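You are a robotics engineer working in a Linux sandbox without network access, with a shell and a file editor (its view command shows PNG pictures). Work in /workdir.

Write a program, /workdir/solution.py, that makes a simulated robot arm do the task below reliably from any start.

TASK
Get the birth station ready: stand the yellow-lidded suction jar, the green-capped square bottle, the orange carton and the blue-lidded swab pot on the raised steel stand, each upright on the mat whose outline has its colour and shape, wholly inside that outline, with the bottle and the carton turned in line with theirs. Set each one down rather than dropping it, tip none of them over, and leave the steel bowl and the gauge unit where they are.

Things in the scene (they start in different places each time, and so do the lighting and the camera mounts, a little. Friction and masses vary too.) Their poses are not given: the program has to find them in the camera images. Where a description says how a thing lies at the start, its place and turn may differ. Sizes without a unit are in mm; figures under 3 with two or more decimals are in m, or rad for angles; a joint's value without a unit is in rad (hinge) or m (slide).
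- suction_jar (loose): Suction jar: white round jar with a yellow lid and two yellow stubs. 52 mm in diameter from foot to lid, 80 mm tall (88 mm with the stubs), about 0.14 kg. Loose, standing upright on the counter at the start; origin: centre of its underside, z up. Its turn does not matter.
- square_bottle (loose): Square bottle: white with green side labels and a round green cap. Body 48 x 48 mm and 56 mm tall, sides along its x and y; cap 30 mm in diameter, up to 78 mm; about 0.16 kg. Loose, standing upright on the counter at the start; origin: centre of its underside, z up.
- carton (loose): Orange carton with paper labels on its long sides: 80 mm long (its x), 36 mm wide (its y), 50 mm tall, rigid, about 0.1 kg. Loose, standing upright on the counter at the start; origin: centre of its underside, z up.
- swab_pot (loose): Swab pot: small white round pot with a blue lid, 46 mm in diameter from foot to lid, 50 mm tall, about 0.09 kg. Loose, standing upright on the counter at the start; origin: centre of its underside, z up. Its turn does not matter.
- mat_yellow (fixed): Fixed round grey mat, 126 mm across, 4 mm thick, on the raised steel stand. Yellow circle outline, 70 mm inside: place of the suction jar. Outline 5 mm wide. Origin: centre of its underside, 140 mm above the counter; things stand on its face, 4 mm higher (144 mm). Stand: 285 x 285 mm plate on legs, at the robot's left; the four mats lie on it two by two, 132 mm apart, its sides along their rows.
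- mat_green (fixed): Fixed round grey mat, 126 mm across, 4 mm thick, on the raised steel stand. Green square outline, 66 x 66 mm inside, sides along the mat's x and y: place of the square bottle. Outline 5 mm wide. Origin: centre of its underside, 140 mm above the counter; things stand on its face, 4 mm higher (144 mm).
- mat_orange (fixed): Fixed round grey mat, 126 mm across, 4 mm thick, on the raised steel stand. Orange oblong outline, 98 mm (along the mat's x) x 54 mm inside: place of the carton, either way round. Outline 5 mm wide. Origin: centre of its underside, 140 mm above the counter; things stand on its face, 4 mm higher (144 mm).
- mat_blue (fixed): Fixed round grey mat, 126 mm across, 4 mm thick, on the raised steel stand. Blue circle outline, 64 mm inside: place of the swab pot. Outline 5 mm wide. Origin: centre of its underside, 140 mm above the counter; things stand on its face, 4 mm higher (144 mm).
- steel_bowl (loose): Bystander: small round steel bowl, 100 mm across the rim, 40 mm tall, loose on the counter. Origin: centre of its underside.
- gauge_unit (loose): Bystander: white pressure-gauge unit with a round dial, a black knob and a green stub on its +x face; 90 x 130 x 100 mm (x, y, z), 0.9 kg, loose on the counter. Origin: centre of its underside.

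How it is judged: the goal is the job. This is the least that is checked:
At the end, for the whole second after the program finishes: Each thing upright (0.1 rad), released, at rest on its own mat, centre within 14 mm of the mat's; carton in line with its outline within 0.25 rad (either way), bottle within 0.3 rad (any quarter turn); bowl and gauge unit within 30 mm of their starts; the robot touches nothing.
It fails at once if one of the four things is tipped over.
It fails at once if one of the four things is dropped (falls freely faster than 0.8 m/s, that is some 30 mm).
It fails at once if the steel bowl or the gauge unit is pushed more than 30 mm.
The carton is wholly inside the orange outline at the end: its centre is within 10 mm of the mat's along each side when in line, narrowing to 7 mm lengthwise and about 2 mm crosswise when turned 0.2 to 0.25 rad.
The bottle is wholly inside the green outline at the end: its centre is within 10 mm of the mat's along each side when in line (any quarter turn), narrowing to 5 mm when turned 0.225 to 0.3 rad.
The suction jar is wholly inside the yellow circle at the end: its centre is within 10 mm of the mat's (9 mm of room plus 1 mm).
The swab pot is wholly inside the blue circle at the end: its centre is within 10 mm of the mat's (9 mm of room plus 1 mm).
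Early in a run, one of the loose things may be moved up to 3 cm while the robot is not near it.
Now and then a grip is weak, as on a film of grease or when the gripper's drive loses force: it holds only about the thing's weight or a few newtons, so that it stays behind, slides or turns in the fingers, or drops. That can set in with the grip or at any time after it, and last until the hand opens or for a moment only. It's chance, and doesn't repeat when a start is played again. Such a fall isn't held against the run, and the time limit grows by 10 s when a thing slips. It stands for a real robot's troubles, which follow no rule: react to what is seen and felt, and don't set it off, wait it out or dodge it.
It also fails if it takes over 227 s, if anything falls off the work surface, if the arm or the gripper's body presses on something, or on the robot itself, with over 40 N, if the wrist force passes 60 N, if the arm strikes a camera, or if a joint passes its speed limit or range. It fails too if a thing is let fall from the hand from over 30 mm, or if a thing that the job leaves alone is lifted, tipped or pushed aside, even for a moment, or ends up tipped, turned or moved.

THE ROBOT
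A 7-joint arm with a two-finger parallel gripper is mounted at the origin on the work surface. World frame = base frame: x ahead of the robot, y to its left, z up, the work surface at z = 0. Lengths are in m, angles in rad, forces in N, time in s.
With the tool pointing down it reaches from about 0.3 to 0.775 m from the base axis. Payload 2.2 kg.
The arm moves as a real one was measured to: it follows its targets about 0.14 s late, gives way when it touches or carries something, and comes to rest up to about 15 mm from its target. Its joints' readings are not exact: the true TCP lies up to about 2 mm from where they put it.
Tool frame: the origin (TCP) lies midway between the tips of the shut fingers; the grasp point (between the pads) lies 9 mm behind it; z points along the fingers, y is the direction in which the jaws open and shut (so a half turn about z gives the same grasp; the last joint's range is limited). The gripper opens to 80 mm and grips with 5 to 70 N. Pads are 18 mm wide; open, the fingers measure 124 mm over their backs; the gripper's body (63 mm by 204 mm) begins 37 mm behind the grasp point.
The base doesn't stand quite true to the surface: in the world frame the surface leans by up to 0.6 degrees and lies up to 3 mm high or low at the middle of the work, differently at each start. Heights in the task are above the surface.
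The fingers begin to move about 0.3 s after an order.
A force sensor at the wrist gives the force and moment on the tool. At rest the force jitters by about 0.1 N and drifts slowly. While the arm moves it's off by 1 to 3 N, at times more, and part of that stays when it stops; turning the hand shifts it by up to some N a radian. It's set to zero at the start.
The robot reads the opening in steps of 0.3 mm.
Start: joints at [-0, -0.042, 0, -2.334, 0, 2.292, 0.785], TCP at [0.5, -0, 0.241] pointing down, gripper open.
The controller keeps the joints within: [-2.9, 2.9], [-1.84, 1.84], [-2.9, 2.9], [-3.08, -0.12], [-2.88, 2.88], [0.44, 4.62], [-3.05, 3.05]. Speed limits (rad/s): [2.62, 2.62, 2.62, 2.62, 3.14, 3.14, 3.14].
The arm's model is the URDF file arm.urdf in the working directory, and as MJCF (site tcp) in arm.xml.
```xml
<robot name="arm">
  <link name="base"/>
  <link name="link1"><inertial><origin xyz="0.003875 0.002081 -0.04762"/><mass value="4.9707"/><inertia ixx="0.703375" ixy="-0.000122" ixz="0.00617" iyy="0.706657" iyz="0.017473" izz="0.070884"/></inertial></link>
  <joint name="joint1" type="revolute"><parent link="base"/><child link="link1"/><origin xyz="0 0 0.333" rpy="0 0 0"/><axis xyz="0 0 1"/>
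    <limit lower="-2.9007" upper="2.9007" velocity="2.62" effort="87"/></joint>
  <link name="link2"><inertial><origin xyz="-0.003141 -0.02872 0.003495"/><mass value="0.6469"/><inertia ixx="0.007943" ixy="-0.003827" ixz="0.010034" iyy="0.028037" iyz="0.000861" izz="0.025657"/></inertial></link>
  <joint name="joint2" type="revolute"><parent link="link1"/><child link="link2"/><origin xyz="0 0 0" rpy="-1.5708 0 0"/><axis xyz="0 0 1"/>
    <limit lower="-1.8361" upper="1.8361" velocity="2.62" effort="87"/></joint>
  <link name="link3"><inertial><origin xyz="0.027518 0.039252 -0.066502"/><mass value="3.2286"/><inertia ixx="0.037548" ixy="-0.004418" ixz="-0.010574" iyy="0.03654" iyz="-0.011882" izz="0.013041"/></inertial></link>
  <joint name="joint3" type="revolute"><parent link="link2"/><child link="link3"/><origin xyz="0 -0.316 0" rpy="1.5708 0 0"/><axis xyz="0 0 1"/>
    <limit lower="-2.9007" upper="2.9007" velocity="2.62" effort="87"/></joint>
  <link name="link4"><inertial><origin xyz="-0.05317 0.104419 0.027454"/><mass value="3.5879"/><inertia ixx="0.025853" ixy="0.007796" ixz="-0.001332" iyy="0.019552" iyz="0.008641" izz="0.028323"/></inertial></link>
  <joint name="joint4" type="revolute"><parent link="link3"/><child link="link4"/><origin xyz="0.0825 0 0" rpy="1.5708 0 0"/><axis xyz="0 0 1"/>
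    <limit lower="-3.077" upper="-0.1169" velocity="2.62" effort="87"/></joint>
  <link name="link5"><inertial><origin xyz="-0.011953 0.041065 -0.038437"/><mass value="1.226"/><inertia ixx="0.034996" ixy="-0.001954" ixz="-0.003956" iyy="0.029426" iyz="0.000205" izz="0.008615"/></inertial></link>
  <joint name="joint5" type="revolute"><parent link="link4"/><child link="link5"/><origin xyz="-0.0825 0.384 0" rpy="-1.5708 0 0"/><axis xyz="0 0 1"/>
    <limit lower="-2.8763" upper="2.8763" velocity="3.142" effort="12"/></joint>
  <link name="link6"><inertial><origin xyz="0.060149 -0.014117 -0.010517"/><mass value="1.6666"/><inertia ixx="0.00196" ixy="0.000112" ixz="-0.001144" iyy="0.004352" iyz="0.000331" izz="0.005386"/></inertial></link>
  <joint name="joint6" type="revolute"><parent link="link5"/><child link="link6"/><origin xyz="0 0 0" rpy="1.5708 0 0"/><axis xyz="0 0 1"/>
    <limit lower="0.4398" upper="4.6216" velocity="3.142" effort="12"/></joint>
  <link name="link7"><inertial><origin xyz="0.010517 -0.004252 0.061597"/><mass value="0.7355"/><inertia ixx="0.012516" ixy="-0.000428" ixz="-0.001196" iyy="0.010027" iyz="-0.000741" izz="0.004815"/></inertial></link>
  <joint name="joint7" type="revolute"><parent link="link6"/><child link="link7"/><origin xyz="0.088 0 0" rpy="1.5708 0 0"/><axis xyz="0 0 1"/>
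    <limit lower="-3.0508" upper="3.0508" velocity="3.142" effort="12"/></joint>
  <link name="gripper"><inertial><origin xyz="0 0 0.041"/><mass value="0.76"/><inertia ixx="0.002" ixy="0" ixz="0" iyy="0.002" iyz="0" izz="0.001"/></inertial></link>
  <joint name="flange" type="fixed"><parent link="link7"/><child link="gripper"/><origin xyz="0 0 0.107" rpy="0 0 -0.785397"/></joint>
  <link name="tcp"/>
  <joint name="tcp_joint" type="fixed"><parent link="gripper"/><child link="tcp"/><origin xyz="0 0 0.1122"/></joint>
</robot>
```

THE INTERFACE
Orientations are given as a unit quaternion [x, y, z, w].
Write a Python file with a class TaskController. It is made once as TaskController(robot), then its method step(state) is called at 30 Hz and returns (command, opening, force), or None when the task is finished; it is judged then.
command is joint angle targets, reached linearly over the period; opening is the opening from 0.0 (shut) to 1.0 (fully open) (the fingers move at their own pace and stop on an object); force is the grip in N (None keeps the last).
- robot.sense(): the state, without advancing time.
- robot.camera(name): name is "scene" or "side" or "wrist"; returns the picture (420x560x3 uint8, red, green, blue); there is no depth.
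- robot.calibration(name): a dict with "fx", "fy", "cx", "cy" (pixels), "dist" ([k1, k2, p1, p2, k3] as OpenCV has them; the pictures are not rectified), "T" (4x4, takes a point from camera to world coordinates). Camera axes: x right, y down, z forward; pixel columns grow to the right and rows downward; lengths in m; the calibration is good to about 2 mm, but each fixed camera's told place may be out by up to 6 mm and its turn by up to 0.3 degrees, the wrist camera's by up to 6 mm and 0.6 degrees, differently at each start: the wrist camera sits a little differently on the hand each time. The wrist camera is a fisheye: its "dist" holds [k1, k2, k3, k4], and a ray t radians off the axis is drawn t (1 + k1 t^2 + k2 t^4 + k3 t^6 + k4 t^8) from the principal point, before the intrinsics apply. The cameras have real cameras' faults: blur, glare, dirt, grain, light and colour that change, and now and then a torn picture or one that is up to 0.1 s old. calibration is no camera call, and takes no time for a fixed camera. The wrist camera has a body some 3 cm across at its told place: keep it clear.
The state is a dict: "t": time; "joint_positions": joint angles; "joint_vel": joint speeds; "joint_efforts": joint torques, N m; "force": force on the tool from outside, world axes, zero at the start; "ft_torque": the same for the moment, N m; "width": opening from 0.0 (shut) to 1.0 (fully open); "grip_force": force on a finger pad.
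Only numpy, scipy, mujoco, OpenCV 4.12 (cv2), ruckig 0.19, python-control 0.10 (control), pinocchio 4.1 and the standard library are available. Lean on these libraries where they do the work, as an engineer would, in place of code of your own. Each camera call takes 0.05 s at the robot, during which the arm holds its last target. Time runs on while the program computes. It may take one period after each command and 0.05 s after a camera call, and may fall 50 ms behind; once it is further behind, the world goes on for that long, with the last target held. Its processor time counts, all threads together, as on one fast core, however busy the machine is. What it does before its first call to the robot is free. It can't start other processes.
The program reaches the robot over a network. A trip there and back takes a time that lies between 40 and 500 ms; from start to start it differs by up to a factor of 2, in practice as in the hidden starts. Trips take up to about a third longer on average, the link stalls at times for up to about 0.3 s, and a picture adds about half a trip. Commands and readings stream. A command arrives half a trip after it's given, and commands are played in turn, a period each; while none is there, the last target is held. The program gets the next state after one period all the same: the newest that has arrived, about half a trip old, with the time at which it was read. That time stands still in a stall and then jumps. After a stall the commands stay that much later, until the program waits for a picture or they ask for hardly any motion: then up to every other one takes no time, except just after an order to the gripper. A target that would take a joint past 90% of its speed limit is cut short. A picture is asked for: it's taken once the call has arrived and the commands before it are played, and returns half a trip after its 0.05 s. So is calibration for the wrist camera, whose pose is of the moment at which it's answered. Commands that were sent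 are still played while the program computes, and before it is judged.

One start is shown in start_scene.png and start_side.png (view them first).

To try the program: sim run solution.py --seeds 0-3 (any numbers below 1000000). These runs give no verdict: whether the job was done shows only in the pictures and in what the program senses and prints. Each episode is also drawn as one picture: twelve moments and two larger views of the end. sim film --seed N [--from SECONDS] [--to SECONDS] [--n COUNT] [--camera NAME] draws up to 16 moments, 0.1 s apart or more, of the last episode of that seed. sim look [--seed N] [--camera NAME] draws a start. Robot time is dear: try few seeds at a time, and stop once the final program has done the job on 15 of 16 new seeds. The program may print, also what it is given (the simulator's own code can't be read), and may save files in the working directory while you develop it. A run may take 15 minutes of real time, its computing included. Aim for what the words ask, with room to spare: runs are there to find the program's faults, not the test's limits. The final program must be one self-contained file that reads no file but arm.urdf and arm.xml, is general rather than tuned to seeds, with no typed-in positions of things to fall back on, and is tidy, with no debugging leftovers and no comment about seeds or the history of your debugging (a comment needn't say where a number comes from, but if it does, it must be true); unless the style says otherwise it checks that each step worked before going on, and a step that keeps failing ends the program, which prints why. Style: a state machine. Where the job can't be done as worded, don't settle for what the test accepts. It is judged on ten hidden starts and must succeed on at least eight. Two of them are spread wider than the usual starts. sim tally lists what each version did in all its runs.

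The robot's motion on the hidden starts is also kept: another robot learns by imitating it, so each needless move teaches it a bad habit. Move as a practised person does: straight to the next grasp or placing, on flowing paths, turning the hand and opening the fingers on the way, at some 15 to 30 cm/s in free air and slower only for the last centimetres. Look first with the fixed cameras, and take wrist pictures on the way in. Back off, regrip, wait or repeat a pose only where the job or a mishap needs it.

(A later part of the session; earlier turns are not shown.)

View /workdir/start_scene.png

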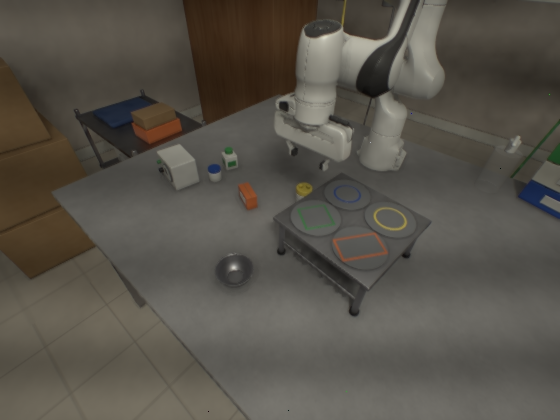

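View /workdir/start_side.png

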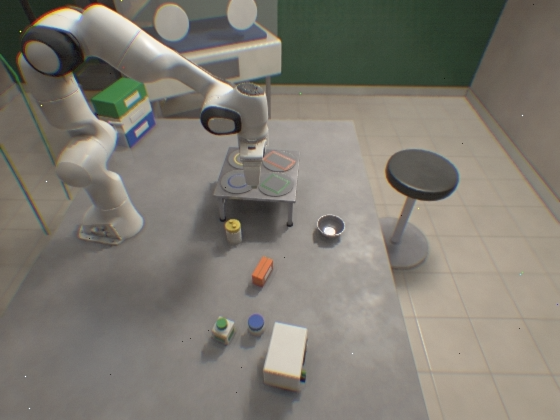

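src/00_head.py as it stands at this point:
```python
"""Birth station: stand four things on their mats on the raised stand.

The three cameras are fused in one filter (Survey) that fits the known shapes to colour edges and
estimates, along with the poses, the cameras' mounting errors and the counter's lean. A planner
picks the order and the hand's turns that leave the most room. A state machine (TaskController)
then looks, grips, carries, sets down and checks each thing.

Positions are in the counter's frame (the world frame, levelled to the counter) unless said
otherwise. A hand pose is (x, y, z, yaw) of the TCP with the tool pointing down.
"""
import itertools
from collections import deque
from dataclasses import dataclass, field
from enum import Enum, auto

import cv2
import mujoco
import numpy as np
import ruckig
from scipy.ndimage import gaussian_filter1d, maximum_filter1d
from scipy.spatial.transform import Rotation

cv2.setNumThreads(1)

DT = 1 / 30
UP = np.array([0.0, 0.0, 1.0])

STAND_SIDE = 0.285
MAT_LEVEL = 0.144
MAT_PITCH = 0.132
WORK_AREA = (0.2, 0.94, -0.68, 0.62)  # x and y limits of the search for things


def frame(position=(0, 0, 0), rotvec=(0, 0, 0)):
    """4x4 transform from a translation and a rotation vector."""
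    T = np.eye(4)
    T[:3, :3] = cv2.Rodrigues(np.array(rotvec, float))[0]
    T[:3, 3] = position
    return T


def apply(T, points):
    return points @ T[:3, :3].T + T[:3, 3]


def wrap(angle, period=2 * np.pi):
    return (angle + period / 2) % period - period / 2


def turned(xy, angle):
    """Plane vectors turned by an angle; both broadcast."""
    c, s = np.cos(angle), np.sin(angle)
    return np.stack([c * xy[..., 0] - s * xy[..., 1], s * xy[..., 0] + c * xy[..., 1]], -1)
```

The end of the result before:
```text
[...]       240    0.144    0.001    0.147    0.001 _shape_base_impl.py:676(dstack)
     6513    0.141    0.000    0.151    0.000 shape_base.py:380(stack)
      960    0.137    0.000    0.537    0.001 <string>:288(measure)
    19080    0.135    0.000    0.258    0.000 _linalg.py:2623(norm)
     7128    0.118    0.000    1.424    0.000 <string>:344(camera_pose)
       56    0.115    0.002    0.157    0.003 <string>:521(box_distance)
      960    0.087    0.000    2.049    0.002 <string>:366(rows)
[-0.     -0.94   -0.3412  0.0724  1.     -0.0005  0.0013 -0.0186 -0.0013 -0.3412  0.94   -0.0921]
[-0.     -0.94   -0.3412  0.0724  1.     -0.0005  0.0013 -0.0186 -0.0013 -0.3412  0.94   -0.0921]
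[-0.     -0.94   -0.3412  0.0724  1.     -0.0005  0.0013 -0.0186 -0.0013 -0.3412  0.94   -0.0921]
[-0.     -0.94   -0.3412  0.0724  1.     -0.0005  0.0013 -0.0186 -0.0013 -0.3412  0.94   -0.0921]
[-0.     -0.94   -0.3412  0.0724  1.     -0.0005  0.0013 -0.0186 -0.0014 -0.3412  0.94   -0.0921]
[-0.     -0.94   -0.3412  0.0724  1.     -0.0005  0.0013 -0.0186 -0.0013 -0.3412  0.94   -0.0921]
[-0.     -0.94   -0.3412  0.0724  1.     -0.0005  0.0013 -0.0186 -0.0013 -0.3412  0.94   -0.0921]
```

```bash
cd /workdir; python - <<'E'
s=open('src/00_head.py').read()
s=s.replace('''    T[:3, :3] = cv2.Rodrigues(np.array(rotvec, float))[0]
''','''    T[:3, :3] = Rotation.from_rotvec(rotvec).as_matrix()
''')
open('src/00_head.py','w').write(s)
E
cat > src/30_arm.py <<'E'
# ---------------------------------------------------------------------------------------------
# Arm: kinematics, and joint targets that make up for its softness
# ---------------------------------------------------------------------------------------------

TOOL_DOWN = np.diag([1.0, -1.0, -1.0, 1.0])
GRASP_DEPTH = 0.009  # from the TCP back to the grasp point
FULL_OPENING = 0.080


def hand_frame(pose):
    """Upright frame at the TCP of a hand pose; its y is the jaws' axis."""
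    return frame(pose[:3], UP * pose[3])


class Arm:
    """The arm acts as joint springs plus a tool spring, with dry friction in the joints."""

    JOINT_SPRING = np.diag([40.0, 30, 50, 25, 35, 25, 10])
    JOINT_DAMPER = np.diag([4.0, 6, 5, 5, 3, 2, 1])
    TOOL_SPRING = np.diag([400.0] * 3 + [15.0] * 3)
    TOOL_DAMPER = np.diag([37.0] * 3 + [2.0] * 3)
    FRICTION = np.array([0.75, 1.42, 0.5, 0.82, 0.4, 0.48, 0.385])
    BIAS = np.array([0.15, -1.55, 0.0, 0.66, 0.0, 0.07, 0.07])
    MOVING = [0, 1, 3, 4, 5, 6]  # joint 3 is kept still

    def __init__(self):
        self.model = mujoco.MjModel.from_xml_path("arm.xml")
        self.data = mujoco.MjData(self.model)
        self.limits = self.model.jnt_range + (0.03, -0.03)
        self.path = deque(maxlen=3)
        self.sliding = np.zeros(7)
        self.load = 0.0  # weight carried, N
        self.felt = np.zeros(7)

    def start(self, q):
        self.path.extend([np.array(q)] * 3)

    def tool(self, q):
        """The tool's frame in the world."""
        self.data.qpos[:] = q
        mujoco.mj_kinematics(self.model, self.data)
        T = np.eye(4)
        T[:3, :3], T[:3, 3] = self.data.site_xmat[0].reshape(3, 3), self.data.site_xpos[0]
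        return T

    def jacobian(self):
        mujoco.mj_comPos(self.model, self.data)
        J = np.zeros((6, 7))
        mujoco.mj_jacSite(self.model, self.data, J[:3], J[3:], 0)
        return J

    def solve(self, goal, q):
        q = q.copy()
        for _ in range(3):
            T = self.tool(q)
            error = np.r_[goal[:3, 3] - T[:3, 3],
                          Rotation.from_matrix(goal[:3, :3] @ T[:3, :3].T).as_rotvec()]
            J = self.jacobian()[:, self.MOVING]
            q[self.MOVING] += J.T @ np.linalg.solve(J @ J.T + 1e-5 * np.eye(6), error)
            q = np.clip(q, *self.limits.T)
        return q

    def command(self, goal):
        """Joint targets for the next period of a smooth path of tool frames."""
        self.path.append(self.solve(goal, self.path[-1]))
        before, q, after = self.path
        speed, acceleration = (after - before) / (2 * DT), (after - 2 * q + before) / DT ** 2
        self.sliding = np.clip(self.sliding + np.clip((after - q) / 0.0006, -0.5, 0.5), -1, 1)

        flange = -0.1122 * self.tool(q)[:3, 2]
        J = self.jacobian()
        steady = self.BIAS + J[2] * self.load
        self.felt += 0.15 * (steady - self.felt)
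        J[:3] += np.cross(J[3:].T, flange).T
        mujoco.mj_crb(self.model, self.data)
        inertia = np.zeros(7)
        mujoco.mj_mulM(self.model, self.data, inertia, acceleration)
        torque = (self.felt + self.FRICTION * self.sliding + inertia
                  + (self.JOINT_DAMPER + J.T @ self.TOOL_DAMPER @ J) @ speed)
        lead = np.linalg.solve(self.JOINT_SPRING + J.T @ self.TOOL_SPRING @ J, torque)
        return np.clip(q + lead, *self.limits.T)


E
cat > src/40_plan.py <<'E'
# ---------------------------------------------------------------------------------------------
# Planning: room for the hand, the order of work and the paths
# ---------------------------------------------------------------------------------------------

# Discs that cover the hand from below: x, y, height above the TCP, radius.
HAND = np.array(
    [(0, y, 0.046, 0.0315) for y in np.linspace(-0.0705, 0.0705, 7)]  # gripper's body
    + [(x, y, 0.046, 0.012) for x in (-0.0195, 0.0195) for y in (-0.09, 0.09)]
    + [(0.0724, 0.0186, 0.068, 0.024), (0.045, 0.0186, 0.068, 0.024), (0, 0, 0.105, 0.052)])
# The wrist's housings, which turn with the base; x points away from it.
WRIST = np.array([(0, 0, 0.16, 0.058), (-0.088, 0.05, 0.16, 0.062), (-0.088, -0.02, 0.16, 0.058)])

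CRUISE = 0.28  # m/s in free air
CREEP = 0.035  # m/s at a touch
TURN_RADIUS = 0.17  # a turn of the hand counts as a move this far from its axis
MARGIN = 0.018  # kept from everything when travelling
YAW_RANGE = (-2.0, 2.9)  # of the hand relative to the base's heading


@dataclass
class Block:
    """An obstacle: an upright box or cylinder from the counter up to its top."""
    pose: np.ndarray
    size: tuple
    top: float
    round: bool = False

    def distance(self, xy):
        if self.round:
            return np.linalg.norm(xy - self.pose[:2], axis=-1) - self.size[0] / 2
        return box_distance(xy, self.pose, self.size)


def block_of(body, pose, level):
    return Block(pose, body.size, level + body.size[2], body.period == 0)


def opening_for(thing):
    return min(FULL_OPENING, thing.size[1] + 0.026)


def hand_discs(opening, carried=None):
    """Discs for the hand with its fingers at an opening, and for a thing in its usual grip."""
    discs = [*HAND, *((0, side * (opening / 2 + 0.011), 0, 0.013) for side in (-1, 1))]
    if carried:
        length, width = carried.size[:2]
        radius = width * (0.7 if carried.period else 0.5)
        discs += [(x, 0, GRASP_DEPTH - carried.grip_height, radius)
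                  for x in {(width - length) / 2, 0, (length - width) / 2}]
    return np.array(discs)


def gaps(poses, discs, block):
    """Sideways and upward gaps (pose, disc) from a block to the hand at the poses."""
    heading = np.arctan2(poses[:, 1:2], poses[:, 0:1])
    xy = np.concatenate([turned(discs[:, :2], poses[:, 3:4]), turned(WRIST[:, :2], heading)], 1)
    height, radius = np.r_[discs, WRIST][:, 2:].T
    return block.distance(xy + poses[:, None, :2]) - radius, poses[:, 2:3] + height - block.top


def clearance(poses, discs, blocks):
    """Least room around the hand at each pose, and all the way up from it."""
    return np.min([np.maximum(*gaps(poses, discs, b)).min(1) for b in blocks], 0)


def floor(poses, discs, blocks):
    """Lowest height of the TCP above each pose that keeps the travelling margin."""
    lowest = np.zeros(len(poses))
    for block in blocks:
        sideways, upward = gaps(poses, discs, block)
        needed = (poses[:, 2:3] - upward + MARGIN) * (sideways < MARGIN)
        lowest = np.maximum(lowest, needed.max(1))
    return lowest


def hand_poses(thing, pose, level):
    """All hand poses that hold a thing standing at a pose."""
    heading = np.arctan2(pose[1], pose[0])
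    if thing.period:
        yaws = wrap(pose[2], thing.period) + thing.period * np.arange(-4, 5)
    else:
        yaws = np.radians(np.arange(-200, 240, 8.0))
    yaws = yaws[(yaws - heading > YAW_RANGE[0]) & (yaws - heading < YAW_RANGE[1])]
    position = (pose[0], pose[1], level + thing.grip_height - GRASP_DEPTH)
    return np.c_[np.tile(position, (len(yaws), 1)), yaws]


def crowding(room):
    """Cost of having little room, in radians of turning."""
    return 3 * np.clip(1 - room / 0.02, 0, None) ** 2 + 30 * np.clip(1 - room / 0.006, 0, None)


@dataclass
class Job:
    thing: Body
    grip: np.ndarray  # hand poses
    place: np.ndarray
    room: float


def plan_job(survey, todo, blocks, hand, first=None):
    """First job of the order of work that has the most room and the least turning.

    blocks maps every obstacle to its Block where it is now.
    """
    options = {}
    for thing in todo:
        discs = hand_discs(opening_for(thing))
        now = {body: block for body, block in blocks.items() if body is not thing}
        later = {other.mat: block_of(other, survey.pose(other.mat), MAT_LEVEL)
                 for other in todo if other is not thing}
        options[thing] = [
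            (poses, {key: clearance(poses, discs, [block]) for key, block in (now | later).items()})
            for poses in (hand_poses(thing, survey.pose(body), body.level)
                          for body in (thing, thing.mat))]

    best = (np.inf, None)
    for order in itertools.permutations(todo):
        if first not in (None, order[0]):
            continue
        stages, detours = [], 0.0
        for i, thing in enumerate(order):
            present = [body for body in blocks if body not in order[:i + 1]]
            present += [done.mat for done in order[:i]]
            stages += [(poses, np.min([room[key] for key in present], 0))
                       for poses, room in options[thing]]
            line = np.linspace(stages[-2][0][0, :2], stages[-1][0][0, :2], 8)
            detours += sum(0.4 * (np.linalg.norm(line - survey.pose(done.mat)[:2], axis=1).min()
                                  < 0.09) for done in order[:i])
        cost, yaws, choices = np.zeros(1), None, []
        for poses, room in reversed(stages):
            onward = cost + (0 if yaws is None else turning(poses[:, 3:4], yaws)) + np.zeros((len(poses), 1))
            choices.append(np.argmin(onward, 1))
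            yaws = poses[:, 3]
            cost = onward.min(1) + crowding(room) + 0.03 * np.abs(yaws)
        cost += turning(hand[3], yaws) + detours + np.linalg.norm(stages[0][0][0, :2] - hand[:2])
        if cost.min() < best[0]:
            i = np.argmin(cost)
            j = choices[-1][i]
            best = (cost[i], Job(order[0], stages[0][0][i], stages[1][0][j],
                                 min(stages[0][1][i], stages[1][1][j])))
    return best[1]


def turning(yaw, to):
    return 0.5 * np.abs(to - yaw) + 0.25 * (to - yaw) ** 2


def smoothstep(u):
    u = np.clip(u, 0, 1)
    return u * u * (3 - 2 * u)


def span(start, end):
    """Length of a move without its change of height."""
    return np.linalg.norm((end - start) * (1, 1, 0, TURN_RADIUS))


def straight(start, end):
    """Path straight up or down; a small sideways shift is made early on."""
    u = np.linspace(0, 1, 60)[:, None]
    return start + (end - start) * np.where([0, 0, 1, 0], u, smoothstep(u / 0.6))


def arch(start, end, discs, blocks, rise=0.0, drop=0.0):
    """Quickest clear path that rises, swings over in one curve and comes down.

    It rises and comes down by at least rise and drop before and after going sideways.
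    """
    length = span(start, end)
    if length < 0.005:
        return straight(start, end)
    along = np.linspace(0, 1, 50)
    lowest = maximum_filter1d(floor(start + along[:, None] * (end - start), discs, blocks), 3)

    runs = np.array([0, 0.012, 0.025, 0.045, 0.07, 0.1, 0.135, 0.175, 0.22])
    lifts = np.array([0, 0.015, 0.035, 0.06, 0.09, 0.13, 0.2])
    za, zb, lift = (a.reshape(-1, 1) for a in np.meshgrid(
        start[2] + rise + runs, end[2] + drop + runs, lifts))
    crest = np.maximum(za, zb) + lift

    def curve(u, za, zb, crest):
        return smoothstep(u), za * (1 - u) ** 3 + 3 * u * (1 - u) * crest + zb * u ** 3

    s, z = curve(np.linspace(0, 1, 41), za, zb, crest)
    away = np.minimum(s, 1 - s) * length > 0.002
    shortfall = np.max((np.interp(s, along, lowest) - z) * away, 1)
    across = np.diff(s) * length
    climb = np.c_[za - start[2], np.diff(z), end[2] - zb]
    slope = np.arctan2(np.diff(z), across)
    leaves, lands = za > start[2], zb > end[2]
    bends = np.diff(np.c_[np.where(leaves, np.pi / 2, slope[:, :1]), slope,
                          np.where(lands, -np.pi / 2, slope[:, -1:])])
    cost = (np.hypot(np.r_[0, across, 0], climb).sum(1) + 0.05 * np.sum(bends ** 2, 1)
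            + 100 * np.maximum(shortfall, 0))
    i = np.argmin(cost)

    s, z = curve(np.linspace(0, 1, 160), za[i], zb[i], crest[i])
    path = start + np.r_[np.zeros(30), s, np.ones(30)][:, None] * (end - start)
    path[:, 2] = np.r_[np.linspace(start[2], z[0], 30, endpoint=False), z,
                       np.linspace(z[-1], end[2], 31)[1:]]
    return path


class Motion:
    """A path with its timing: jerk-limited, slower in bends and where it leaves or meets a surface."""

    def __init__(self, path, slow_start=False, slow_end=0.0, top_speed=CRUISE):
        metric = np.r_[1, 1, 1, [TURN_RADIUS] * (path.shape[1] - 3)]
        length = np.r_[0, np.cumsum(np.linalg.norm(np.diff(path, axis=0) * metric, axis=1) + 1e-9)]
        s = np.linspace(0, length[-1], max(int(length[-1] / 0.0007), 8))
        self.path = np.column_stack([np.interp(s, length, column) for column in path.T])
        mirrored = np.pad(self.path, ((20, 20), (0, 0)), "reflect", reflect_type="odd")
        self.path = gaussian_filter1d(mirrored, 4, axis=0)[20:-20]

        bend = np.linalg.norm(np.gradient(np.gradient(self.path * metric, s, axis=0), s, axis=0), axis=1)
        limit = np.minimum(top_speed ** 2, 0.9 / (bend + 1e-6))
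        if slow_start:
            limit[s < 0.006] = 0.08 ** 2
        if slow_end:
            limit[s > s[-1] - slow_end] = CREEP ** 2
        ramp = 2 * 0.6 * s  # squared speed gained at 0.6 m/s2
        limit = np.minimum.accumulate(limit - ramp) + ramp
        limit = np.minimum.accumulate((limit + ramp)[::-1])[::-1] - ramp
        pace = gaussian_filter1d(1 / np.sqrt(limit), 5, mode="nearest")
        self.clock = np.r_[0, np.cumsum(np.diff(s) * (pace[1:] + pace[:-1]) / 2)]

        self.generator = ruckig.Ruckig(1, DT)
        self.input, self.output = ruckig.InputParameter(1), ruckig.OutputParameter(1)
        self.input.current_position, self.input.target_position = [0.0], [self.clock[-1]]
        self.input.max_velocity, self.input.max_acceleration = [1.0], [3.0]
        self.input.max_jerk = [14.0]
        self.finished = False

    def brake(self):
        self.input.control_interface = ruckig.ControlInterface.Velocity

    def advance(self):
        self.finished = self.generator.update(self.input, self.output) != ruckig.Result.Working
        self.output.pass_to_input(self.input)
        now = self.output.new_position[0]
        return np.array([np.interp(now, self.clock, column) for column in self.path.T])


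E
cat > src/50_task.py <<'E'
# ---------------------------------------------------------------------------------------------
# The task
# ---------------------------------------------------------------------------------------------

class State(Enum):
    SURVEY = auto()
    APPROACH = auto()
    GRIP = auto()
    CARRY = auto()
    SET_DOWN = auto()
    RELEASE = auto()
    INSPECT = auto()
    RECOVER = auto()
    DONE = auto()


class GiveUp(Exception):
    """A step keeps failing."""


GRIP_FORCE = 40.0


class TaskController:
    """Each state is a generator that yields one command per period and returns the next state."""

    def __init__(self, robot):
        self.robot, self.arm = robot, Arm()
        self.things, self.gauge, self.bowl = make_bodies()
        self.mats = [thing.mat for thing in self.things]
        self.loose = [*self.things, self.gauge, self.bowl]
        self.survey = Survey(self.loose + self.mats)
        self.todo = list(self.things)
        self.opening = FULL_OPENING
        self.machine = self.run()

    def step(self, state):
        self.sensed = state
        return next(self.machine, None)

    def run(self):
        state = State.SURVEY
        try:
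            while state is not State.DONE:
                state = yield from getattr(self, "on_" + state.name.lower())()
            print("Done: all four things stand inside their outlines.")
        except GiveUp as reason:
            print(f"Stopped in {state.name}: {reason}")

    # --- senses ---

    @property
    def width(self):
        return self.sensed["width"] * FULL_OPENING

    def hand(self):
        """The hand's pose as the joints tell it."""
        T = np.linalg.inv(self.survey.counter()) @ self.arm.tool(self.sensed["joint_positions"])
        return np.r_[T[:3, 3], self.target[3] + wrap(np.arctan2(T[1, 0], T[0, 0]) - self.target[3])]

    def look(self, camera):
        rgb = self.robot.camera(camera)
        self.sensed = self.robot.sense()
        calibration = self.calibrations[camera]
        pose = calibration["T"]
        if camera == "wrist":
            pose = self.arm.tool(self.sensed["joint_positions"]) @ self.mount
        return Picture(camera, rgb, calibration, pose)

    def blocks(self, without=None):
        blocks = {body: block_of(body, self.survey.pose(body), body.level)
                  for body in self.loose if body is not without}
        stand = stand_pose(np.array([self.survey.pose(mat)[:2] for mat in self.mats]))
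        return blocks | {"stand": Block(stand, (STAND_SIDE, STAND_SIDE), MAT_LEVEL)}

    def free_cells(self, blocks, margin):
        return np.all([block.distance(CELLS) > margin for block in blocks], 0).astype(np.float32)

    # --- moves ---

    def order(self):
        goal = hand_frame(self.target) @ TOOL_DOWN
        goal[:3, 3] = apply(self.counter, self.target[:3])
        return self.arm.command(goal), self.opening / FULL_OPENING, GRIP_FORCE

    def hold(self, seconds):
        for _ in range(round(seconds / DT)):
            yield self.order()

    def move(self, path, alarm=None, **timing):
        """Follow a path. If alarm() comes true, brake along it and return False."""
        motion, completed = Motion(path, **timing), True
        while not motion.finished:
            if completed and alarm and alarm():
                motion.brake()
                completed = False
            self.target = motion.advance()
            self.counter += 0.1 * (self.survey.counter() - self.counter)
            yield self.order()
        return completed

    def hover(self, pose, height, discs, blocks):
        above = pose + (0, 0, height, 0)
        above[2] = max(above[2], floor(above[None], discs, blocks)[0] + 0.002)
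        return above

    # --- states ---

    def on_survey(self):
        survey = self.survey
        self.calibrations = {name: self.robot.calibration(name) for name in survey.CAMERA}
        q = self.sensed["joint_positions"]
        self.mount = np.linalg.inv(self.arm.tool(q)) @ self.calibrations["wrist"]["T"]
        self.arm.start(q)
        self.target = np.zeros(4)
        pictures = [self.look("scene")]
        began = self.sensed["t"]
        pictures += [self.look("side"), self.look("wrist")]
        self.trip = ((self.sensed["t"] - began) / 2 - 0.05) / 1.5
        for mat, pose in find_mats(survey, pictures, self.mats).items():
            survey.put(mat, pose)
        free = self.free_cells([self.blocks()["stand"]], 0.0)
        for thing in self.things:
            survey.put(thing, find_thing(survey, pictures, thing, free)[1])
        blocks = self.blocks()
        free = self.free_cells([blocks[key] for key in ("stand", *self.things)], 0.03)
        survey.put(self.gauge, find_gauge(survey, pictures, self.gauge, free))
        free *= self.free_cells([self.blocks()[self.gauge]], 0.03)
        survey.put(self.bowl, find_bowl(survey, pictures, self.bowl, free))
        share = survey.update(pictures, self.loose + self.mats, windows=(7, 4, 3))
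        self.target, self.counter = self.hand(), survey.counter()
        yield self.order()
        return State.APPROACH

    def track(self, picture, bodies):
        """Refit loose bodies near where they were; one that has been moved is started afresh."""
        survey, steady = self.survey, []
        for body in bodies:
            pose = survey.pose(body)
            here, _ = survey.search([picture], body, pose, 0.002, 0.002)
            turns = (-0.25, 0, 0.25) if body.channel != GREY else (0,)
            score, found = survey.search([picture], body, pose, 0.036, 0.003, turns)
            if score > 0.3 and score > 1.3 * here and np.linalg.norm((found - pose)[:2]) > 0.005:
                survey.put(body, found)
            if max(score, here) > 0.2:
                steady.append(body)
        return survey.update([picture], steady + self.mats)

    def on_approach(self):
        self.job = job = plan_job(self.survey, self.todo, self.blocks(), self.target)
        thing = job.thing
        discs, blocks = hand_discs(FULL_OPENING), self.blocks().values()
        above = self.hover(job.grip, thing.size[2] - thing.grip_height + GRASP_DEPTH + 0.04, discs, blocks)
        path = arch(self.target, above, discs, blocks)
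        motion = self.move(path)
        for i, order in enumerate(motion):
            if i == 20:
                self.opening = opening_for(thing)
            yield order
        self.opening = opening_for(thing)
        yield from self.hold(0.13)
        self.share = self.track(self.look("wrist"), [b for b in self.loose if b.level == 0])
        return State.GRIP

    def on_grip(self):
        self.job = job = plan_job(self.survey, self.todo, self.blocks(), self.target, self.job.thing)
        thing = job.thing
        path = arch(self.target, job.grip, hand_discs(self.opening), self.blocks().values())
        yield from self.move(path, slow_end=0.003, top_speed=0.2)
        self.opening = 0.0
        for _ in range(90):
            yield self.order()
            if self.sensed["grip_force"] > 0.6 * GRIP_FORCE:
                break
        hand = self.hand()
        offset = turned(self.survey.pose(thing)[:2] - hand[:2], -hand[3])
        self.offset = np.array([offset[0], 0, thing.level - hand[2]])
        return State.CARRY

    def place_pose(self):
        job = self.job
        mat = self.survey.pose(job.thing.mat)
        yaw = job.place[3]
        if job.thing.period:
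            yaw += wrap(mat[2] - yaw, job.thing.period)
        return np.r_[mat[:2] - turned(self.offset[:2], yaw), MAT_LEVEL - self.offset[2], yaw]

    def on_carry(self):
        thing = self.job.thing
        discs, blocks = hand_discs(self.width, thing), self.blocks(thing).values()
        above = self.hover(self.place_pose(), 0.028, discs, blocks)
        self.arm.load = thing.mass * 9.81
        yield from self.move(arch(self.target, above, discs, blocks, rise=0.012), slow_start=True)
        yield from self.hold(0.13)
        self.survey.update([self.look("wrist")], self.mats)
        return State.SET_DOWN

    def on_set_down(self):
        yield from self.move(straight(self.target, self.place_pose() - (0, 0, 0.005, 0)), slow_end=0.011, top_speed=0.15)
        yield from self.hold(self.trip + 0.1)
        return State.RELEASE

    def on_release(self):
        thing = self.job.thing
        hand = self.hand()
        self.opening, self.arm.load = opening_for(thing), 0.0
        yield from self.hold(0.5)
        picture = self.look("wrist")
        thing.level = MAT_LEVEL
        self.survey.put(thing, np.r_[hand[:2] + turned(self.offset[:2], hand[3]), hand[3]])
        self.share = self.survey.update([picture], [thing] + self.mats, windows=(12, 6, 4))
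        self.todo.remove(thing)
        return State.APPROACH if self.todo else State.INSPECT

    def on_inspect(self):
        above = self.hover(self.target, 0.09, hand_discs(self.opening), self.blocks().values())
        yield from self.move(straight(self.target, above))
        yield from self.hold(0.13)
        self.share = self.survey.update([self.look("wrist"), self.look("scene")], self.things + self.mats)
        return State.DONE
E
cat > dev/tail.py <<'E'


import pickle,os,time
np.set_printoptions(precision=1,suppress=True,linewidth=200)
_Base=TaskController
class _Rob:
    def __init__(s,r,c): s.r=r; s.c=c
    def sense(s): return s.r.sense()
    def calibration(s,n): return s.r.calibration(n)
    def camera(s,n): return s.r.camera(n)
class TaskController(_Base):
    def __init__(s,robot):
        s.log=[];s.pics=[];s.cur='';s.events=[]
        super().__init__(robot)
        for st in State:
            n='on_'+st.name.lower()
            if hasattr(s,n): setattr(s,n,s.wrapst(st.name,getattr(s,n)))
    def wrapst(s,name,f):
        def g():
            s.cur=name; t0=s.sensed['t']
            r=yield from f()
            j=getattr(s,'job',None); x=''
            if j is not None:
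                x='%-13s room %3.0f err %s w %.1f gf %.0f F %s'%(j.thing.name,j.room*1000,(s.hand()-s.target)[:4]*1000,s.width*1000,s.sensed['grip_force'],s.sensed['force'])
                if name=='GRIP' and hasattr(s,'offset'): x+=' off %s'%(s.offset*1000)
                if name in('RELEASE','INSPECT'):
                    for t in ([j.thing] if name=='RELEASE' else s.things):
                        d=s.survey.pose(t)-s.survey.pose(t.mat); d[2]=wrap(d[2],t.period) if t.period else 0; x+=' | %s'%(d*1000)
                if name=='INSPECT': x+='\n   cal %s %s'%(s.survey.x[:3]*1000,s.survey.x[21:27]*1000)
            s.events.append((len(s.log),name))
            if VERBOSE or name in('INSPECT','RECOVER') : print('%5.1f %-8s>%-8s %s'%(s.sensed['t'],name,r.name,x))
            return r
        return g
    def look(s,c):
        p=super().look(c); s.pics.append(dict(n=len(s.log),state=s.cur,cam=c,rgb=p.rgb,cal=p.calibration,T=p.told_pose,sensed=s.sensed,x=s.survey.x.copy(),P=s.survey.P.copy(),thing=getattr(getattr(s,'job',None),'thing',s.bowl).name,offset=getattr(s,'offset',None),levels=[b.level for b in s.things])); return p
    def step(s,st):
        t=time.process_time()
        try: r=super().step(st)
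        except Exception:
            import traceback; print(traceback.format_exc()); r=None
        if r is None:
            fn='data/r_%d.pkl'%os.getpid(); pickle.dump(dict(log=s.log,pics=s.pics,events=s.events,x=s.survey.x),open(fn,'wb')); print(fn)
        else: s.log.append(dict(st=st,cmd=r[0],op=r[1],target=s.target.copy(),hand=s.hand(),cpu=time.process_time()-t,state=s.cur))
        return r
E
cat > dev/build.sh <<'E'
cd /workdir; cat src/*.py > solution.py; (cat solution.py; echo "VERBOSE=${1:-1}"; cat dev/tail.py) > dev/run.py
E
sh dev/build.sh; sim run dev/run.py --seeds 0-1
```

```text
seed 0: ran (56.23 s, 0.42 s of it while the program computed)
  peaks (forces smoothed over 0.04 s; joint_speed as a share of its limit): {'wrist_N': 7.77, 'joint_speed': 0.28}
  printed:
      2.8 SURVEY  >APPROACH 
      4.9 APPROACH>GRIP     suction jar   room  37 err [0.6 0.4 0.5 0.5] w 77.9 gf 0 F [-0.   0.2  0.1]
      7.2 GRIP    >CARRY    suction jar   room  37 err [0.8 0.3 0.6 0.5] w 51.2 gf 40 F [-0.3  0.4  0.2] off [ -0.8   0.  -54.6]
     11.0 CARRY   >SET_DOWN suction jar   room  37 err [-0.4 -1.7  0.3 -0.7] w 51.2 gf 40 F [-0.1 -0.1 -1.3]
     12.6 SET_DOWN>RELEASE  suction jar   room  37 err [ 1.1 -0.4  9.8 -0.7] w 51.2 gf 40 F [-1.  -1.1  4.7]
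     13.9 RELEASE >APPROACH suction jar   room  37 err [-0.3 -2.3  0.8 -0.8] w 77.9 gf 0 F [-0.1  0.3  0.2] | [ 3.3 -0.7  0. ]
     18.1 APPROACH>GRIP     square bottle room  26 err [0.3 0.6 0.2 0.5] w 74.1 gf 0 F [-0.8  0.3  0.1]
     20.4 GRIP    >CARRY    square bottle room  26 err [ 0.2 -0.   0.4  0.2] w 47.4 gf 40 F [-0.5  0.4 -0.3] off [ -0.2   0.  -39.4]
     24.5 CARRY   >SET_DOWN square bottle room  26 err [ 0.6 -1.2  0.3 -0.7] w 47.4 gf 40 F [-3.1 -0.7 -1.4]
     26.1 SET_DOWN>RELEASE  square bottle room  26 err [ 0.9 -0.7  4.7 -0.4] w 47.4 gf 40 F [-3.8 -0.8  1.6]
     27.4 RELEASE >APPROACH square bottle room  26 err [ 0.2 -1.2 -0.1 -0.5] w 74.1 gf 0 F [-3.1 -0.4  0.2] | [ 3.6  3.  -3.2]
     30.9 APPROACH>GRIP     swab pot      room  22 err [1.4 0.3 1.3 0.3] w 71.9 gf 0 F [-3.2 -0.3  0.4]
     33.3 GRIP    >CARRY    swab pot      room  22 err [ 1.2 -0.2  1.1  0.3] w 45.2 gf 40 F [-3.1 -0.3  0.1] off [ -0.8   0.  -24.1]
     36.2 CARRY   >SET_DOWN swab pot      room  22 err [-0.6 -1.   0.6 -0.6] w 44.9 gf 40 F [-3.2 -0.5 -0.7]
     37.8 SET_DOWN>RELEASE  swab pot      room  22 err [ 0.5 -0.7  4.9 -0.5] w 44.9 gf 40 F [-3.8 -0.8  2. ]
     39.1 RELEASE >APPROACH swab pot      room  22 err [-0.1 -1.1  1.1 -0.5] w 71.9 gf 0 F [-3.1  0.   0.3] | [1.2 1.4 0. ]
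     43.2 APPROACH>GRIP     carton        room   8 err [1.  0.7 0.3 0.8] w 61.9 gf 0 F [-4.9 -1.8  0.3]
     45.4 GRIP    >CARRY    carton        room   8 err [1.  0.1 0.4 0.6] w 35.5 gf 40 F [-5.  -2.1  0.7] off [ -0.4   0.  -24.4]
     49.3 CARRY   >SET_DOWN carton        room   8 err [ 0.  -0.8  0.  -0.3] w 35.5 gf 40 F [-4.2 -7.5 -0.9]
     50.9 SET_DOWN>RELEASE  carton        room   8 err [ 1.1 -0.8  4.7 -0.7] w 35.5 gf 40 F [-4.8 -7.7  1.8]
     52.1 RELEASE >INSPECT  carton        room   8 err [ 0.5 -1.1  0.4 -0.6] w 61.9 gf 0 F [-4.2 -7.6 -0.1] | [ 1.   0.5 49.1]
     54.6 INSPECT >DONE     carton        room   8 err [-0.  -0.7  0.1 -0.5] w 61.9 gf 0 F [-4.  -7.6 -0.2] | [ 3.  -1.5  0. ] | [ 3.5  2.1 11.1] | [ 0.8  0.2 24.3] | [0.8 0.5 0. ]
       cal [1.7 6.3 0.5] [-4.1 -3.7 -0.3  5.6  8.3  0.9]
    Done: all four things stand inside their outlines.
    data/r_4715.pkl
seed 1: ran (55.45 s, 0.35 s of it while the program computed)
  peaks (forces smoothed over 0.04 s; joint_speed as a share of its limit): {'wrist_N': 6.64, 'joint_speed': 0.54}
  printed:
      2.5 SURVEY  >APPROACH 
      5.1 APPROACH>GRIP     swab pot      room  20 err [1.  0.5 1.3 0.8] w 71.9 gf 0 F [0.8 4.3 0.4]
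      7.3 GRIP    >CARRY    swab pot      room  20 err [1.5 0.6 1.5 0.6] w 45.2 gf 40 F [0.6 4.2 0. ] off [ -0.7   0.  -24.5]
     11.0 CARRY   >SET_DOWN swab pot      room  20 err [ 0.2 -1.3 -0.1 -0.7] w 44.9 gf 40 F [ 0.7  4.6 -1. ]
     12.6 SET_DOWN>RELEASE  swab pot      room  20 err [ 1.  -1.2  4.2 -0.8] w 44.9 gf 40 F [-0.   4.2  1.8]
     13.7 RELEASE >APPROACH swab pot      room  20 err [ 0.7 -1.6  0.4 -0.8] w 71.9 gf 0 F [ 0.7  4.5 -0.1] | [-0.2  0.6  0. ]
     18.3 APPROACH>GRIP     square bottle room  35 err [ 1.   0.8 -0.1  0.8] w 74.1 gf 0 F [0.1 4.8 0.1]
     20.6 GRIP    >CARRY    square bottle room  35 err [1.2 0.9 0.5 0.8] w 47.4 gf 40 F [0.  4.9 1.3] off [ -0.5   0.  -39.5]
     25.0 CARRY   >SET_DOWN square bottle room  35 err [-0.3 -1.4  0.1 -0.8] w 47.4 gf 40 F [ 0.4  4.8 -1.9]
     26.6 SET_DOWN>RELEASE  square bottle room  35 err [ 0.5 -0.9  4.8 -0.7] w 47.4 gf 40 F [-0.2  4.3  1.1]
     27.9 RELEASE >APPROACH square bottle room  35 err [ 0.3 -1.3  1.3 -0.7] w 73.8 gf 0 F [0.3 5.  0.3] | [ 0.  -0.4  1. ]
     32.1 APPROACH>GRIP     carton        room  20 err [0.9 0.4 0.7 0.6] w 61.9 gf 0 F [-0.   5.1  0.1]
     34.3 GRIP    >CARRY    carton        room  20 err [1.3 0.4 1.  1.8] w 35.5 gf 40 F [-0.3  5.1  0.7] off [  0.   0. -25.]
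     37.8 CARRY   >SET_DOWN carton        room  20 err [-0.2 -0.9  0.2 -0.1] w 35.5 gf 40 F [-3.7  4.7 -1. ]
     39.4 SET_DOWN>RELEASE  carton        room  20 err [ 0.9 -0.8  5.  -0.5] w 35.5 gf 40 F [-4.3  4.5  2.7]
     40.6 RELEASE >APPROACH carton        room  20 err [ 0.5 -1.1  0.3 -0.5] w 61.9 gf 0 F [-3.7  4.8  0.5] | [ 0.4 -1.6 -9.4]
     43.5 APPROACH>GRIP     suction jar   room  22 err [0.8 0.3 0.9 0.2] w 77.9 gf 0 F [-2.6  5.4  0.3]
     45.8 GRIP    >CARRY    suction jar   room  22 err [ 0.9 -0.5  1.2 -0.1] w 51.2 gf 40 F [-2.7  5.1  0.6] off [  1.    0.  -55.2]
     48.8 CARRY   >SET_DOWN suction jar   room  22 err [ 0.1 -0.6  1.6 -0.6] w 51.2 gf 40 F [-2.5  5.3 -0.8]
     50.4 SET_DOWN>RELEASE  suction jar   room  22 err [ 0.7 -0.5  5.  -0.7] w 51.2 gf 40 F [-3.2  4.8  1.8]
     51.5 RELEASE >INSPECT  suction jar   room  22 err [ 0.  -0.9  1.4 -0.7] w 77.9 gf 0 F [-2.6  5.2  0.2] | [-1.3 -0.4  0. ]
     53.9 INSPECT >DONE     suction jar   room  22 err [-0.6 -0.8  0.9 -0.7] w 77.9 gf 0 F [-2.8  5.4  0.2] | [-0.4 -0.6  0. ] | [ 0.3 -0.9  8.8] | [ 0.3 -1.3 -3.1] | [-0.1 -0.3  0. ]
       cal [-1.3  0.7  8.4] [ 2.5 -3.1 -0.4  4.9  3.  -0.1]
    Done: all four things stand inside their outlines.
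    data/r_4714.pkl
seed 0 drawn, picture: /workdir/pics/film_12_0.png
seed 1 drawn, picture: /workdir/pics/film_12_1.png
2 run
```

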